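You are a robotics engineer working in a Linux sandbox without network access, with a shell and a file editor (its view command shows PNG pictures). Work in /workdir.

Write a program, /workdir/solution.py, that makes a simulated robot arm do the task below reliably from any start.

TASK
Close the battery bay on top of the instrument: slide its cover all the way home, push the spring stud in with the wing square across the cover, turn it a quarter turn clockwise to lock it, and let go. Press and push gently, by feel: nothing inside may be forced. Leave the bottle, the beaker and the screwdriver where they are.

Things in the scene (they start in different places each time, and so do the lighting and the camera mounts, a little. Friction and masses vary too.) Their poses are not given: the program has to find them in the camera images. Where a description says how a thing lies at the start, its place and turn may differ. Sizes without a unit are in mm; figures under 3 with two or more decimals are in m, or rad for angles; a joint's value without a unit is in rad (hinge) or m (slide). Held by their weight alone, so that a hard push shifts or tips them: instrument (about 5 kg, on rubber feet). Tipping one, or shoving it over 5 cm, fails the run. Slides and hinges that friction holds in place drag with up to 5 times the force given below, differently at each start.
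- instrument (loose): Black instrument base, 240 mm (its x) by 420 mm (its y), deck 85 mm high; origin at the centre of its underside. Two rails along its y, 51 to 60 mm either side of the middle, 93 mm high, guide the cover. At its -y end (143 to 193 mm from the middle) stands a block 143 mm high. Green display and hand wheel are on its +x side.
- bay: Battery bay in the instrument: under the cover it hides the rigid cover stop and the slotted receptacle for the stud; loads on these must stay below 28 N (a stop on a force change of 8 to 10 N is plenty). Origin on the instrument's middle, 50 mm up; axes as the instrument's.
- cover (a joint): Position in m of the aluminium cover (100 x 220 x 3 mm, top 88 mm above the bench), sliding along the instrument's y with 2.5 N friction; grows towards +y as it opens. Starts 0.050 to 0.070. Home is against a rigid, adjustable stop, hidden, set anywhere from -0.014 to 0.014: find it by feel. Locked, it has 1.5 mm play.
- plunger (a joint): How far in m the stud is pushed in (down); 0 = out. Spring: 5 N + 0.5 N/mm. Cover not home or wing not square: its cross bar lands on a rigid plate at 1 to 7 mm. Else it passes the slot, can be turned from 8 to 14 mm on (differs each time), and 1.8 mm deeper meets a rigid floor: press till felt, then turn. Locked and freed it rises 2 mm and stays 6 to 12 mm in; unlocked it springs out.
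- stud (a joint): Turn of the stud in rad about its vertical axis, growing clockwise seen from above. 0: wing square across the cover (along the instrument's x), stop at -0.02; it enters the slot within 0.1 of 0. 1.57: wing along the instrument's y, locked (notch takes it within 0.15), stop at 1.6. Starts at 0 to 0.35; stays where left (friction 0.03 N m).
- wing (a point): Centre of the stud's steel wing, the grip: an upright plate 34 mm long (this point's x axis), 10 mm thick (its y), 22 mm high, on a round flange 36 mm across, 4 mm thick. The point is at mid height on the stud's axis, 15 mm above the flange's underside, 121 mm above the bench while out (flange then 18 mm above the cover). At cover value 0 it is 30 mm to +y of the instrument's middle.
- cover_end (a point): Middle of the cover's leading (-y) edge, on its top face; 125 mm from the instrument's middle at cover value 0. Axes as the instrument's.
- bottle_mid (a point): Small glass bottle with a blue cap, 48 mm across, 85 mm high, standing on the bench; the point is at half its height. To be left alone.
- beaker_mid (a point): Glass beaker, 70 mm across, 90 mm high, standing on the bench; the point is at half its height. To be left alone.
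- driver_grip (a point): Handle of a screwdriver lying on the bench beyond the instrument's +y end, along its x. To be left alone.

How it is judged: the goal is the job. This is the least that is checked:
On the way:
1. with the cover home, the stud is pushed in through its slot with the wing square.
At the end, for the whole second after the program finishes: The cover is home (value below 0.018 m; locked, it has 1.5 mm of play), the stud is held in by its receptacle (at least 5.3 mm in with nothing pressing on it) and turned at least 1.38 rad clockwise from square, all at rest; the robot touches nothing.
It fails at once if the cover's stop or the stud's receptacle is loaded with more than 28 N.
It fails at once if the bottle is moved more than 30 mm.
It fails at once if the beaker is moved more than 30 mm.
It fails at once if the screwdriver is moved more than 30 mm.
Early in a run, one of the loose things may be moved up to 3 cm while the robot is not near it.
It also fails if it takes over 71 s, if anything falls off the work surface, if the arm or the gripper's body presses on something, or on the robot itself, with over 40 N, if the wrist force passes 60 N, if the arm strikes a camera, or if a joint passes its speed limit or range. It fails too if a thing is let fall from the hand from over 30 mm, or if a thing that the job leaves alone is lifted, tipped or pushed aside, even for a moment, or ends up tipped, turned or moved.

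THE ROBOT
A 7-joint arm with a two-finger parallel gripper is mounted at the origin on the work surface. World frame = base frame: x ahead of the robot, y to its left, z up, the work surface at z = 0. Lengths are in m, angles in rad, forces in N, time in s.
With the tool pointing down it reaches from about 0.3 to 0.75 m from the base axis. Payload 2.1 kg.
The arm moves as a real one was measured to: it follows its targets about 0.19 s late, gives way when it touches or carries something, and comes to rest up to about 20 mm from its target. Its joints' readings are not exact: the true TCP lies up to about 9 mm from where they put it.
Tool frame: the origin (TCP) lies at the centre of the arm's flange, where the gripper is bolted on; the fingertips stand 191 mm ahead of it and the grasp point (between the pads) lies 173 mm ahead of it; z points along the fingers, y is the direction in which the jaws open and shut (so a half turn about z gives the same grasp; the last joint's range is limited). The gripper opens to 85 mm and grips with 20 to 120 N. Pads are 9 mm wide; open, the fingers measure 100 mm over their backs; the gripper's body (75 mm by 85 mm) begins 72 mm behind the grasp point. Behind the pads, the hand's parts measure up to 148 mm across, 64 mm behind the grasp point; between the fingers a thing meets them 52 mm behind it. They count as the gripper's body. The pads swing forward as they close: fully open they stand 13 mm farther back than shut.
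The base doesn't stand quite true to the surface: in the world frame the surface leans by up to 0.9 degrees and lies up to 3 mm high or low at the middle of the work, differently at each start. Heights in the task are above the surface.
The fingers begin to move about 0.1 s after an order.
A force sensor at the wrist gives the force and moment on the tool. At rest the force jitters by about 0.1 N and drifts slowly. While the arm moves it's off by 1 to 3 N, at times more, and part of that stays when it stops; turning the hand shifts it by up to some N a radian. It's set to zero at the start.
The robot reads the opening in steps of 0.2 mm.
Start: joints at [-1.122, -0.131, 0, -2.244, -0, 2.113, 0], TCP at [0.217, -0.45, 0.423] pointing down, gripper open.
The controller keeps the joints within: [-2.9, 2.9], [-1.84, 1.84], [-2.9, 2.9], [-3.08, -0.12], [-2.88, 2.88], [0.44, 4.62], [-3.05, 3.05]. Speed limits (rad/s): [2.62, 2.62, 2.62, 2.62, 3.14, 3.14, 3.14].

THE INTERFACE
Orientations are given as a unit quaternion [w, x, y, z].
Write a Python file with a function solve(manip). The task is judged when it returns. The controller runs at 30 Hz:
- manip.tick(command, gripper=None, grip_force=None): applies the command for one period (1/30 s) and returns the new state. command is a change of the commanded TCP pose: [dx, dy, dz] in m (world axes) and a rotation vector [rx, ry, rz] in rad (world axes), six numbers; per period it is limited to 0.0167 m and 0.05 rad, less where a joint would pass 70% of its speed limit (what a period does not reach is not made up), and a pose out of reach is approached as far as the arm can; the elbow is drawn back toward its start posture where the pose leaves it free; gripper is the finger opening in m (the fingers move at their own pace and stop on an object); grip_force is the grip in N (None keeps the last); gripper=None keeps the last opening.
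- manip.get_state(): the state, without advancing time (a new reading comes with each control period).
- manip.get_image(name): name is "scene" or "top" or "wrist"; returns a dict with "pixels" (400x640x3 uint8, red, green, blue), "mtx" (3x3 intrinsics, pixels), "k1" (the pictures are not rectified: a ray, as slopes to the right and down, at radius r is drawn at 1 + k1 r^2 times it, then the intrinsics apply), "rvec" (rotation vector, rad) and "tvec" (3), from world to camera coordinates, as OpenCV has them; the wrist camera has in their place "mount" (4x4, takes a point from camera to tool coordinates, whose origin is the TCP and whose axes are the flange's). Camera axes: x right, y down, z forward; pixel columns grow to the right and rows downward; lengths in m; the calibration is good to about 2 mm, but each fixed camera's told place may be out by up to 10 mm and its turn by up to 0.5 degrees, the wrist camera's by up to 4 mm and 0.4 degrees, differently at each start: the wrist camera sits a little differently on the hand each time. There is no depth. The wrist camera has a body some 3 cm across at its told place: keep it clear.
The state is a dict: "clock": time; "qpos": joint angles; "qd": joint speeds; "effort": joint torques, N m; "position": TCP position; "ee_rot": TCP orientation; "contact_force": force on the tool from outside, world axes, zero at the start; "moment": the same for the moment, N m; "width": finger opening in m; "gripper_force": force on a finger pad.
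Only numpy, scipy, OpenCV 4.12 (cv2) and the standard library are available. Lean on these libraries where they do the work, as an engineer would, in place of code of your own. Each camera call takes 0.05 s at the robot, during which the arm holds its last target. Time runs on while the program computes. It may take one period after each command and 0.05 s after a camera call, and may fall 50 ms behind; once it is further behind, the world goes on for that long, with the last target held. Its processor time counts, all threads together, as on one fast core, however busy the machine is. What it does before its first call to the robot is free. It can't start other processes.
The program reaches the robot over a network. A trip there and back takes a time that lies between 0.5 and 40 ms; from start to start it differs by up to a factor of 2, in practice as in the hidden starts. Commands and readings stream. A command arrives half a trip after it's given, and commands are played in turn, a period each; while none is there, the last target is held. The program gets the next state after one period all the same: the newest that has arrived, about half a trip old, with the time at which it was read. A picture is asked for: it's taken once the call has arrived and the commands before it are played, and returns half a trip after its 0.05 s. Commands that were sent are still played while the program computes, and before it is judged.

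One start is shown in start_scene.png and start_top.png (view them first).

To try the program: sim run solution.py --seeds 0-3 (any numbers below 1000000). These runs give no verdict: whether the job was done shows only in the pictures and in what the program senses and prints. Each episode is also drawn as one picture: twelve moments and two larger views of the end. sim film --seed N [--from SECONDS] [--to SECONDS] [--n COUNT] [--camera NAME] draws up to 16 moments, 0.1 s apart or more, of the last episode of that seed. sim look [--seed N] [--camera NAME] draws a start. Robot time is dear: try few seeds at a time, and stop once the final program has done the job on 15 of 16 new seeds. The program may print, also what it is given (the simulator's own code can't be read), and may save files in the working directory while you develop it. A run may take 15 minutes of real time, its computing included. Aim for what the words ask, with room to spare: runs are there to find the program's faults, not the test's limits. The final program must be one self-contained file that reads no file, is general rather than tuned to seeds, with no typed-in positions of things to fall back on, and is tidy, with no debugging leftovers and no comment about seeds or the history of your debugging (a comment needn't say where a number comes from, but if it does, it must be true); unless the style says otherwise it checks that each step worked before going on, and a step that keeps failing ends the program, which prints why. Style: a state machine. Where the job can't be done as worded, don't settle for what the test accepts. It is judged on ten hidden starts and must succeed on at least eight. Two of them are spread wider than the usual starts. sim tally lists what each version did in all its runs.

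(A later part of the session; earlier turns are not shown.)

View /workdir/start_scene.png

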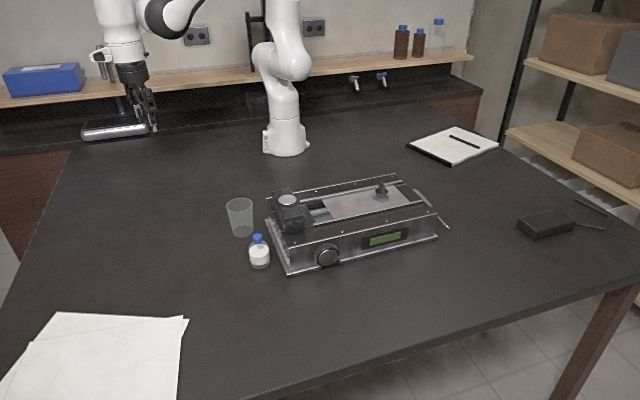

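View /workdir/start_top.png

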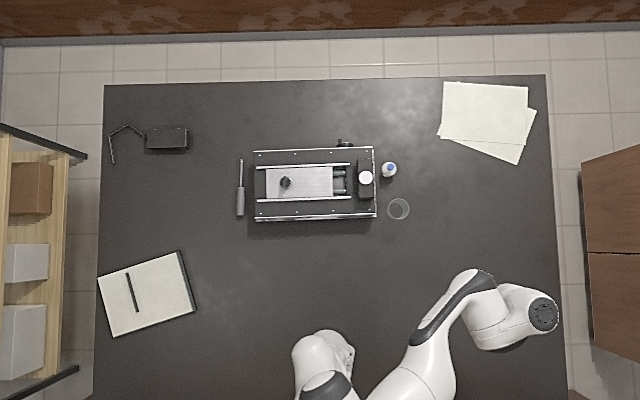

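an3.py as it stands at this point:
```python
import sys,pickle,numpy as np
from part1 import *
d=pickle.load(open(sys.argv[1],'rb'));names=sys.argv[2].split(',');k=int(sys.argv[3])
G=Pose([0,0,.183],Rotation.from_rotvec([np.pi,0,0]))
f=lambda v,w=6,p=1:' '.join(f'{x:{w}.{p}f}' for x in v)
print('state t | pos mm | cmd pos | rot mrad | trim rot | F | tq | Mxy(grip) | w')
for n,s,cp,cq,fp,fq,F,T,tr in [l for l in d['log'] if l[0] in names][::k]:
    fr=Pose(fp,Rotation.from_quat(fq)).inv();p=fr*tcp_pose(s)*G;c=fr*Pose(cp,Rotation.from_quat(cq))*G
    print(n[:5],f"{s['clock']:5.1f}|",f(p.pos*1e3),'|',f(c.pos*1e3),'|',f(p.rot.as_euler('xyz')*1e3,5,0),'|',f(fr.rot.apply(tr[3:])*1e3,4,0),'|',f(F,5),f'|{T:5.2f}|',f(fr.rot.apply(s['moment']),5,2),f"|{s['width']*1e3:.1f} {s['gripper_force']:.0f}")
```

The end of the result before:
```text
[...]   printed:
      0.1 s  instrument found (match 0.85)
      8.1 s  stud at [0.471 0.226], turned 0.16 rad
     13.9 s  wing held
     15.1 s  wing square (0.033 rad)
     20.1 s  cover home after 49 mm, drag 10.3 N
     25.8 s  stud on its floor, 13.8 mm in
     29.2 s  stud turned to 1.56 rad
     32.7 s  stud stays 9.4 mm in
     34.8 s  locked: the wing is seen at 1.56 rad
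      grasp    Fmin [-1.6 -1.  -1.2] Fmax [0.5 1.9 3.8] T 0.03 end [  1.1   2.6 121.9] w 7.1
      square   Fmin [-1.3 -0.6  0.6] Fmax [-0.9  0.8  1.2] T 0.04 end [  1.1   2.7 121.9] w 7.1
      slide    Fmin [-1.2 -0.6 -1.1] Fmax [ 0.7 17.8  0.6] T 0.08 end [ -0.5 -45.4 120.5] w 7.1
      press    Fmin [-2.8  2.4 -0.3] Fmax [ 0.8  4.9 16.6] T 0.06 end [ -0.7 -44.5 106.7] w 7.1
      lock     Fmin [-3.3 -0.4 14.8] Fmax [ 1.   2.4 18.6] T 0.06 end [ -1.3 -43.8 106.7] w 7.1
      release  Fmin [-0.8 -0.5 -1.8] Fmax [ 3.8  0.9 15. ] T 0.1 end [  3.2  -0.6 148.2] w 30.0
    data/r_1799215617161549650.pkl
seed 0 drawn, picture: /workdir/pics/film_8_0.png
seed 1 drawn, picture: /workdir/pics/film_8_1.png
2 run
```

```bash
cd /workdir; python3 an3.py data/r_1799215620081005552.pkl grasp,square,slide,press,lock,release 9
```

View /workdir/pics/film_8_0.png

```text
state t | pos mm | cmd pos | rot mrad | trim rot | F | tq | Mxy(grip) | w
grasp   7.4|   46.6  -41.4  184.3 |   48.6  -42.9  183.7 |    16    -1   -14 |    3  -10   18 |  -0.0   0.0  -0.1 |-0.00| -0.03  0.06  0.01 |85.0 0
grasp   7.7|   44.1  -40.8  182.0 |   33.5  -29.7  173.3 |    13     2   -16 |   -0  -10   20 |   0.3  -0.2  -0.2 | 0.00| -0.08  0.01  0.02 |52.9 0
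grasp   8.0|   24.6  -22.1  168.2 |   10.9   -8.8  158.3 |     6     6  -130 |   -1  -12   14 |  -0.0  -0.5   0.4 |-0.00| -0.02  0.01  0.01 |24.0 0
grasp   8.3|    2.5   -1.9  154.5 |    3.9   -2.8  153.4 |    -0     5  -262 |   -2  -15    1 |  -0.2   0.5  -0.1 |-0.01|  0.06  0.03  0.00 |24.0 0
grasp   8.6|    2.5   -2.7  152.1 |    3.9   -2.8  153.4 |    -2     1  -305 |   -2  -17  -15 |   0.0   0.1  -0.3 |-0.01|  0.03 -0.02 -0.00 |24.0 0
grasp   8.9|    3.3   -3.1  152.2 |    1.9   -0.6  153.3 |    -2    -2  -319 |   -1  -17  -19 |   0.2  -0.1  -0.4 |-0.01|  0.03 -0.02 -0.00 |24.0 0
grasp   9.2|    1.3   -0.5  151.8 |    0.7    0.3  153.3 |    -3    -4  -320 |    1  -16  -19 |   0.2  -0.2  -0.0 |-0.02|  0.04 -0.01 -0.01 |24.0 0
grasp   9.5|    1.3   -0.7  151.6 |    0.5    0.4  150.8 |    -4    -5  -320 |    2  -15  -19 |   0.0  -0.1   0.0 |-0.00|  0.03 -0.01  0.01 |24.0 0
grasp   9.8|    0.6   -1.6  148.2 |   -0.3    1.1  143.3 |    -3    -7  -320 |    5  -13  -19 |   0.2  -0.0  -0.0 | 0.00|  0.04 -0.02  0.00 |24.0 0
grasp  10.1|   -0.4   -2.2  141.6 |   -0.2    2.3  135.8 |    -4    -7  -320 |    8   -9  -19 |  -0.3   0.3  -0.2 | 0.00|  0.05  0.00 -0.00 |24.0 0
grasp  10.4|    0.2   -1.8  133.8 |   -0.1    3.5  128.3 |    -4    -7  -320 |   12   -6  -19 |   0.2  -0.0  -0.0 | 0.00|  0.04 -0.00 -0.00 |24.0 0
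grasp  10.7|    0.3   -0.7  126.5 |   -0.3    4.2  123.5 |    -3    -4  -322 |   15   -3  -19 |   0.5   0.1   0.3 | 0.00|  0.04 -0.01 -0.00 |24.0 0
grasp  11.0|    0.2    0.0  122.6 |   -0.4    4.4  119.9 |    -1    -2  -325 |   17   -2  -17 |   0.2   0.1  -0.1 |-0.00|  0.03 -0.01 -0.00 |24.0 0
grasp  11.3|    0.2    0.3  120.3 |   -0.5    4.3  116.3 |     0    -1  -326 |   17   -2  -14 |  -0.5  -0.6   1.3 | 0.01| -0.15  0.28  0.01 |24.0 2
grasp  11.6|    0.2    0.3  120.2 |   -0.5    4.2  119.6 |     0    -1  -326 |   17   -2  -10 |  -0.9  -0.9   3.1 | 0.02| -0.16  0.25  0.02 |24.0 2
grasp  11.9|    0.1    0.3  120.2 |   -0.7    4.1  123.3 |    -0    -2  -326 |   17   -2   -7 |  -0.8  -0.8   3.2 | 0.02| -0.17  0.24  0.03 |24.0 2
grasp  12.2|    0.5    1.8  121.0 |   -0.8    4.0  124.7 |     4    -3  -326 |   17   -2   -3 |  -0.8  -0.7   2.1 | 0.03| -0.06  0.31  0.02 |7.1 62
squar  12.5|    0.6    1.8  121.0 |   -1.5    3.6  125.2 |     4    -3  -326 |   17   -2    1 |  -1.2  -0.7   1.0 | 0.02| -0.10  0.30  0.02 |7.1 62
squar  12.8|    0.5    1.9  121.0 |   -2.2    3.0  125.9 |     4    -4  -303 |   17   -2    3 |  -1.1  -1.0   1.2 |-0.05| -0.15  0.27 -0.15 |7.1 62
squar  13.1|    0.6    1.8  121.0 |   -2.5    2.5  126.5 |     3    -4  -184 |   17   -2    3 |  -0.3  -0.3   0.9 |-0.14|  0.08  0.18 -0.14 |7.1 62
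squar  13.4|    0.5    1.9  121.0 |   -2.7    2.6  126.9 |     3    -4   -90 |   17   -2   12 |   0.0   0.3   0.4 |-0.14|  0.16  0.07 -0.13 |7.1 62
squar  13.7|    0.5    1.9  121.0 |   -2.7    2.7  127.1 |     3    -4   -38 |   17   -2   20 |   0.2   0.2   0.2 |-0.14|  0.18 -0.01 -0.15 |7.1 62
slide  14.0|    0.5    1.9  121.0 |   -2.6   -2.6  127.3 |     3    -4   -22 |   17   -2   25 |   0.1   0.3   0.4 |-0.14|  0.22 -0.01 -0.14 |7.1 62
slide  14.3|    0.6    1.8  121.0 |   -2.6   -8.6  127.3 |     3    -5   -15 |   17   -2   24 |  -0.2   1.5  -0.4 |-0.15|  0.72  0.08 -0.15 |7.1 62
slide  14.6|    0.5    1.4  121.0 |   -2.7  -14.6  126.9 |     9    -6   -15 |   17   -2   21 |   0.1   3.6  -0.7 |-0.15|  1.26  0.03 -0.14 |7.1 62
slide  14.9|    0.4    1.2  121.0 |   -2.5  -20.6  126.3 |    16    -9   -16 |   17   -2   18 |   0.2   5.8  -1.0 |-0.15|  1.84  0.02 -0.14 |7.1 62
slide  15.2|    0.4    0.8  120.9 |   -2.4  -26.6  125.7 |    24   -11   -17 |   17   -2   16 |   0.2   8.2  -1.1 |-0.15|  2.42  0.04 -0.12 |7.1 62
slide  15.5|    0.4    0.1  120.9 |   -2.2  -32.6  125.0 |    31   -13   -18 |   17   -2   14 |   0.5  10.3  -1.1 |-0.16|  2.79  0.07 -0.13 |7.1 62
slide  15.8|    0.3   -5.0  120.8 |   -1.9  -38.6  124.3 |    31   -12   -19 |   17   -2   13 |   0.3  11.0  -0.9 |-0.14|  2.81  0.18 -0.10 |7.1 62
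slide  16.1|    0.2  -11.1  120.7 |   -1.9  -44.6  123.9 |    31   -11   -19 |   17   -2   12 |  -0.0  10.6  -0.5 |-0.13|  2.82  0.23 -0.09 |7.1 62
slide  16.4|    0.0  -17.1  120.5 |   -1.9  -50.6  123.6 |    31   -11   -20 |   17   -2   12 |  -0.0  10.4  -0.3 |-0.13|  2.82  0.23 -0.09 |7.1 62
slide  16.7|   -0.1  -23.1  120.4 |   -2.1  -56.6  123.3 |    30   -11   -20 |   17   -2   11 |  -0.5  10.5  -0.5 |-0.13|  2.83  0.25 -0.09 |7.1 62
slide  17.0|   -0.2  -29.2  120.2 |   -2.3  -62.6  123.1 |    30   -10   -20 |   17   -2   11 |   0.1  10.6  -0.3 |-0.13|  2.83  0.24 -0.09 |7.1 62
slide  17.3|   -0.3  -35.3  120.1 |   -2.4  -68.6  123.1 |    29   -10   -20 |   17   -2   11 |  -0.2  10.5  -0.3 |-0.13|  2.85  0.25 -0.09 |7.1 62
slide  17.6|   -0.5  -41.4  120.0 |   -2.6  -74.6  122.7 |    29   -10   -20 |   17   -2   11 |  -0.5  10.6  -0.8 |-0.13|  2.84  0.25 -0.09 |7.1 62
slide  17.9|   -0.6  -47.4  119.9 |   -3.0  -80.6  122.5 |    29   -10   -20 |   17   -2   11 |  -0.4  10.9  -0.2 |-0.12|  2.85  0.23 -0.09 |7.1 62
slide  18.2|   -0.8  -53.4  119.8 |   -3.2  -86.6  122.4 |    29   -10   -20 |   17   -2   11 |  -0.3  10.3  -0.3 |-0.13|  2.85  0.22 -0.09 |7.1 62
slide  18.5|   -0.9  -59.6  119.7 |   -3.3  -92.6  122.3 |    28    -9   -20 |   17   -2   11 |  -0.3  10.5   0.1 |-0.12|  2.86  0.22 -0.10 |7.1 62
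slide  18.8|   -1.0  -63.1  119.6 |   -3.5  -98.6  122.1 |    32   -10   -20 |   17   -2   11 |  -0.3  11.9  -0.8 |-0.14|  3.38  0.17 -0.11 |7.1 62
slide  19.1|   -1.0  -63.4  119.6 |   -3.5 -102.6  121.6 |    38   -13   -19 |   17   -2   10 |   0.2  14.1  -1.0 |-0.16|  3.95  0.19 -0.10 |7.1 62
slide  19.4|   -1.1  -63.6  119.5 |   -3.5 -105.0  121.1 |    41   -14   -19 |   17   -2   10 |  -0.0  15.4  -1.0 |-0.16|  4.20  0.23 -0.10 |7.1 62
slide  19.7|   -1.0  -63.7  119.5 |   -3.5 -107.4  120.6 |    44   -15   -19 |   17   -2    9 |  -0.2  16.6  -0.8 |-0.16|  4.48  0.27 -0.08 |7.1 62
slide  20.0|   -1.1  -63.8  119.5 |   -3.6 -109.8  120.2 |    46   -16   -20 |   17   -2    8 |  -0.1  17.6  -0.5 |-0.17|  4.76  0.30 -0.07 |7.1 62
slide  20.3|   -1.2  -63.7  119.5 |   -3.7 -102.3  119.8 |    47   -17   -20 |   17   -2    8 |  -0.1  17.8  -0.5 |-0.17|  4.52  0.19 -0.08 |7.1 62
slide  20.6|   -1.3  -63.5  119.5 |   -3.4  -94.8  119.5 |    48   -16   -19 |   17   -2    7 |   1.2  15.4  -0.6 |-0.16|  3.77 -0.18 -0.11 |7.1 62
slide  20.9|   -1.4  -63.2  119.5 |   -2.2  -87.6  119.2 |    48   -16   -19 |   17   -2    6 |   2.4  13.0  -0.5 |-0.15|  3.09 -0.50 -0.12 |7.1 62
slide  21.2|   -1.4  -63.0  119.6 |   -0.6  -81.7  118.7 |    48   -17   -18 |   17   -2    5 |   3.0  11.1  -1.3 |-0.14|  2.51 -0.65 -0.14 |7.1 62
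slide  21.5|   -1.3  -62.9  119.6 |    1.0  -76.9  118.0 |    48   -17   -18 |   17   -2    4 |   1.8   8.7  -0.4 |-0.13|  1.73 -0.15 -0.11 |7.1 62
slide  21.8|   -1.2  -62.6  119.6 |    1.6  -73.7  118.3 |    48   -17   -18 |   17   -2    2 |   0.4   6.5   1.0 |-0.12|  1.18  0.16 -0.09 |7.1 62
slide  22.1|   -1.2  -62.6  119.6 |    1.6  -71.4  119.0 |    48   -17   -18 |   17   -2    1 |  -0.0   5.3   1.4 |-0.12|  0.88  0.25 -0.10 |7.1 62
press  22.4|   -1.1  -62.5  119.6 |    1.6  -69.7  118.3 |    47   -15   -17 |   17   -2   -1 |  -0.1   4.6   1.0 |-0.12|  0.72  0.24 -0.10 |7.1 62
press  22.7|   -1.1  -62.4  119.5 |    1.4  -68.3  114.7 |    46   -15   -17 |   17   -2   -3 |  -0.5   3.9   2.7 |-0.13|  0.53  0.39 -0.11 |7.1 62
press  23.0|   -1.2  -62.4  119.4 |    1.0  -67.4  111.1 |    46   -15   -16 |   17   -2   -6 |  -0.8   3.5   4.4 |-0.13|  0.47  0.36 -0.11 |7.1 63
press  23.3|   -1.2  -62.4  117.8 |    0.6  -66.6  107.5 |    45   -13   -17 |   17   -2   -8 |  -0.5   3.2   5.1 |-0.12|  0.47  0.27 -0.09 |7.1 63
press  23.6|   -1.3  -62.3  116.1 |    0.5  -65.9  103.9 |    43   -11   -18 |   17   -2  -10 |  -0.0   3.2   6.0 |-0.10|  0.43  0.19 -0.09 |7.1 63
press  23.9|   -1.2  -62.3  114.5 |    0.5  -65.4  100.3 |    41    -9   -19 |   17   -2  -11 |   0.2   2.9   6.8 |-0.08|  0.41  0.14 -0.07 |7.1 63
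press  24.2|   -1.3  -62.2  112.8 |    0.6  -65.0   96.7 |    40    -7   -20 |   17   -2  -11 |   0.2   2.7   7.5 |-0.08|  0.40  0.11 -0.08 |7.1 63
press  24.5|   -1.2  -62.1  111.1 |    0.8  -64.6   93.1 |    39    -6   -20 |   17   -2  -11 |   0.2   2.3   8.5 |-0.08|  0.36  0.15 -0.07 |7.1 63
press  24.8|   -1.2  -62.1  109.1 |    0.7  -64.5   89.5 |    38    -5   -20 |   17   -2  -11 |  -0.7   1.9   9.4 |-0.07|  0.27  0.27 -0.06 |7.1 63
press  25.1|   -1.2  -62.0  107.8 |    0.2  -64.6   85.9 |    38    -5   -20 |   17   -2  -11 |  -1.1   1.4  11.7 |-0.07|  0.08  0.59 -0.05 |7.1 63
press  25.4|   -1.2  -62.0  107.7 |   -0.7  -65.0   82.3 |    38    -5   -20 |   17   -2  -11 |  -1.5   1.2  12.8 |-0.06|  0.04  0.66 -0.05 |7.1 63
press  25.7|   -1.1  -62.0  107.7 |   -1.8  -65.6   80.0 |    38    -5   -20 |   17   -2  -11 |  -2.0   0.9  14.5 |-0.06| -0.04  0.79 -0.05 |7.1 63
press  26.0|   -1.1  -62.0  107.7 |   -3.1  -66.4   77.9 |    38    -5   -20 |   17   -2  -11 |  -2.3   0.6  15.6 |-0.06| -0.10  0.90 -0.04 |7.1 64
lock  26.3|   -1.2  -61.9  107.6 |   -4.7  -66.6   77.9 |    38    -5   -23 |   17   -2  -10 |  -2.8   0.2  17.2 |-0.06| -0.24  0.97 -0.00 |7.1 64
lock  26.6|   -1.2  -61.8  107.6 |   -6.2  -66.8   79.4 |    37    -3   -92 |   17   -2   -5 |  -2.5  -0.8  17.7 | 0.17| -0.46  0.86  0.20 |7.1 64
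lock  26.9|   -1.2  -61.8  107.6 |   -8.0  -67.6   81.3 |    34    -0  -248 |   17   -2   -1 |  -3.6  -1.7  18.5 | 0.18| -0.50  1.03  0.21 |7.1 64
lock  27.2|   -1.4  -62.0  107.6 |   -9.7  -68.2   83.2 |    31     2  -423 |   17   -2   -4 |  -2.1  -0.5  17.5 | 0.17| -0.11  0.64  0.17 |7.1 64
lock  27.5|   -1.6  -62.1  107.7 |  -10.8  -68.2   84.2 |    28     3  -604 |   17   -2   -8 |  -1.9   0.3  16.5 | 0.16|  0.08  0.45  0.17 |7.1 64
lock  27.8|   -1.7  -62.1  107.7 |  -11.8  -67.9   84.9 |    27     4  -786 |   17   -2  -11 |  -1.5   0.6  15.6 | 0.15|  0.19  0.30  0.16 |7.1 64
lock  28.1|   -1.9  -62.2  107.7 |  -12.3  -67.4   85.2 |    25     6  -967 |   17   -2  -13 |  -0.7   1.0  15.5 | 0.16|  0.23  0.20  0.16 |7.1 64
lock  28.4|   -2.1  -62.2  107.7 |  -13.0  -67.0   85.4 |    24     9 -1149 |   17   -2  -14 |  -1.1   0.6  15.5 | 0.16|  0.18  0.10  0.16 |7.1 64
lock  28.7|   -2.2  -62.2  107.7 |  -13.3  -66.8   85.5 |    22    13 -1329 |   17   -2  -14 |  -0.4   0.6  15.0 | 0.16|  0.16 -0.03  0.16 |7.1 64
lock  29.0|   -2.4  -62.2  107.7 |  -13.6  -66.6   85.6 |    20    16 -1463 |   17   -2  -19 |  -0.2   0.7  15.3 | 0.17|  0.15 -0.08  0.17 |7.1 64
lock  29.3|   -2.4  -62.2  107.7 |  -13.7  -66.1   85.8 |    19    17 -1536 |   17   -1  -26 |  -0.3   0.3  15.0 | 0.18|  0.18 -0.03  0.17 |7.1 64
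relea  29.6|   -2.4  -62.2  107.8 |  -14.0  -65.7   90.0 |    18    18 -1565 |   17   -1  -30 |  -0.8   0.9  14.6 | 0.17|  0.23 -0.07  0.17 |7.1 63
relea  29.9|   -2.4  -62.1  107.9 |  -14.2  -65.1   97.3 |    18    18 -1573 |   17   -1  -30 |   0.1   1.0  11.1 | 0.17|  0.09 -0.30  0.17 |7.1 63
relea  30.2|   -2.4  -62.0  109.6 |  -14.1  -65.0  103.3 |    20    20 -1574 |   17   -1  -28 |   0.2  -0.5   9.6 | 0.18| -0.34 -0.23  0.16 |7.1 63
relea  30.5|   -2.5  -62.1  111.9 |  -13.9  -65.4  108.4 |    22    23 -1575 |   17   -1  -25 |   0.8  -0.6   7.1 | 0.18| -0.13 -0.73  0.15 |7.1 63
relea  30.8|   -2.4  -62.1  111.9 |  -12.7  -65.4  111.8 |    21    24 -1576 |   17   -1  -22 |   2.1   0.2   5.1 | 0.17| -0.12 -0.78  0.15 |7.1 62
relea  31.1|   -2.4  -62.1  112.0 |  -11.4  -65.3  114.4 |    20    26 -1576 |   17   -2  -19 |   2.3   0.3   3.7 | 0.18| -0.13 -0.85  0.15 |7.1 62
relea  31.4|   -2.4  -62.1  112.1 |  -10.0  -65.0  116.3 |    19    27 -1576 |   17   -2  -15 |   2.4   0.5   2.7 | 0.17| -0.09 -0.87  0.13 |7.1 62
relea  31.7|   -2.4  -62.2  112.0 |   -8.5  -64.7  117.7 |    19    27 -1575 |   17   -2  -11 |   2.4   0.7   2.0 | 0.16| -0.05 -0.87  0.13 |7.1 62
relea  32.0|   -2.4  -62.2  112.0 |   -7.0  -64.2  118.5 |    19    27 -1574 |   17   -2   -8 |   2.7   1.0   0.5 | 0.14|  0.03 -0.98  0.11 |7.1 62
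relea  32.3|   -2.3  -62.2  112.2 |   -5.3  -63.5  118.4 |    18    27 -1573 |   17   -2   -6 |   2.9   1.2  -0.8 | 0.13|  0.10 -1.04  0.10 |7.1 62
relea  32.6|   -2.3  -62.2  112.2 |   -3.6  -62.7  117.6 |    18    27 -1572 |   17   -2   -5 |   3.0   1.4  -1.7 | 0.13|  0.13 -1.06  0.09 |7.1 61
relea  32.9|   -2.3  -62.1  112.2 |   -1.8  -61.9  116.5 |    17    27 -1571 |   17   -2   -4 |   2.7   1.2  -1.8 | 0.12|  0.06 -0.92  0.09 |7.1 61
relea  33.2|   -2.2  -62.1  112.2 |   -0.5  -61.3  115.7 |    15    26 -1571 |   17   -2   -3 |   1.8   1.0  -0.9 | 0.12| -0.02 -0.73  0.10 |7.1 62
relea  33.5|   -2.0   -0.0  112.2 |    0.3    1.2  115.4 |    13    25 -1570 |   17   -2   -3 |   1.2   0.6  -0.3 | 0.12| -0.09 -0.60  0.10 |7.1 62
relea  33.8|   -3.0    0.1  111.7 |    0.3    1.2  115.4 |    10    24 -1570 |   17   -2   -3 |  -0.0   0.3   0.1 | 0.03| -0.03 -0.32  0.02 |30.0 0
relea  34.1|   -3.3    0.5  114.2 |    0.4    1.1  133.9 |     4    20 -1568 |    5    3   -3 |   0.1   0.0  -0.1 | 0.02| -0.03 -0.32  0.02 |30.0 0
relea  34.4|    0.5    2.6  130.5 |   -0.6    0.3  156.5 |    -3     9 -1560 |   -4    3   -7 |   0.1   0.1  -0.7 | 0.02| -0.01 -0.36  0.01 |30.0 0
```

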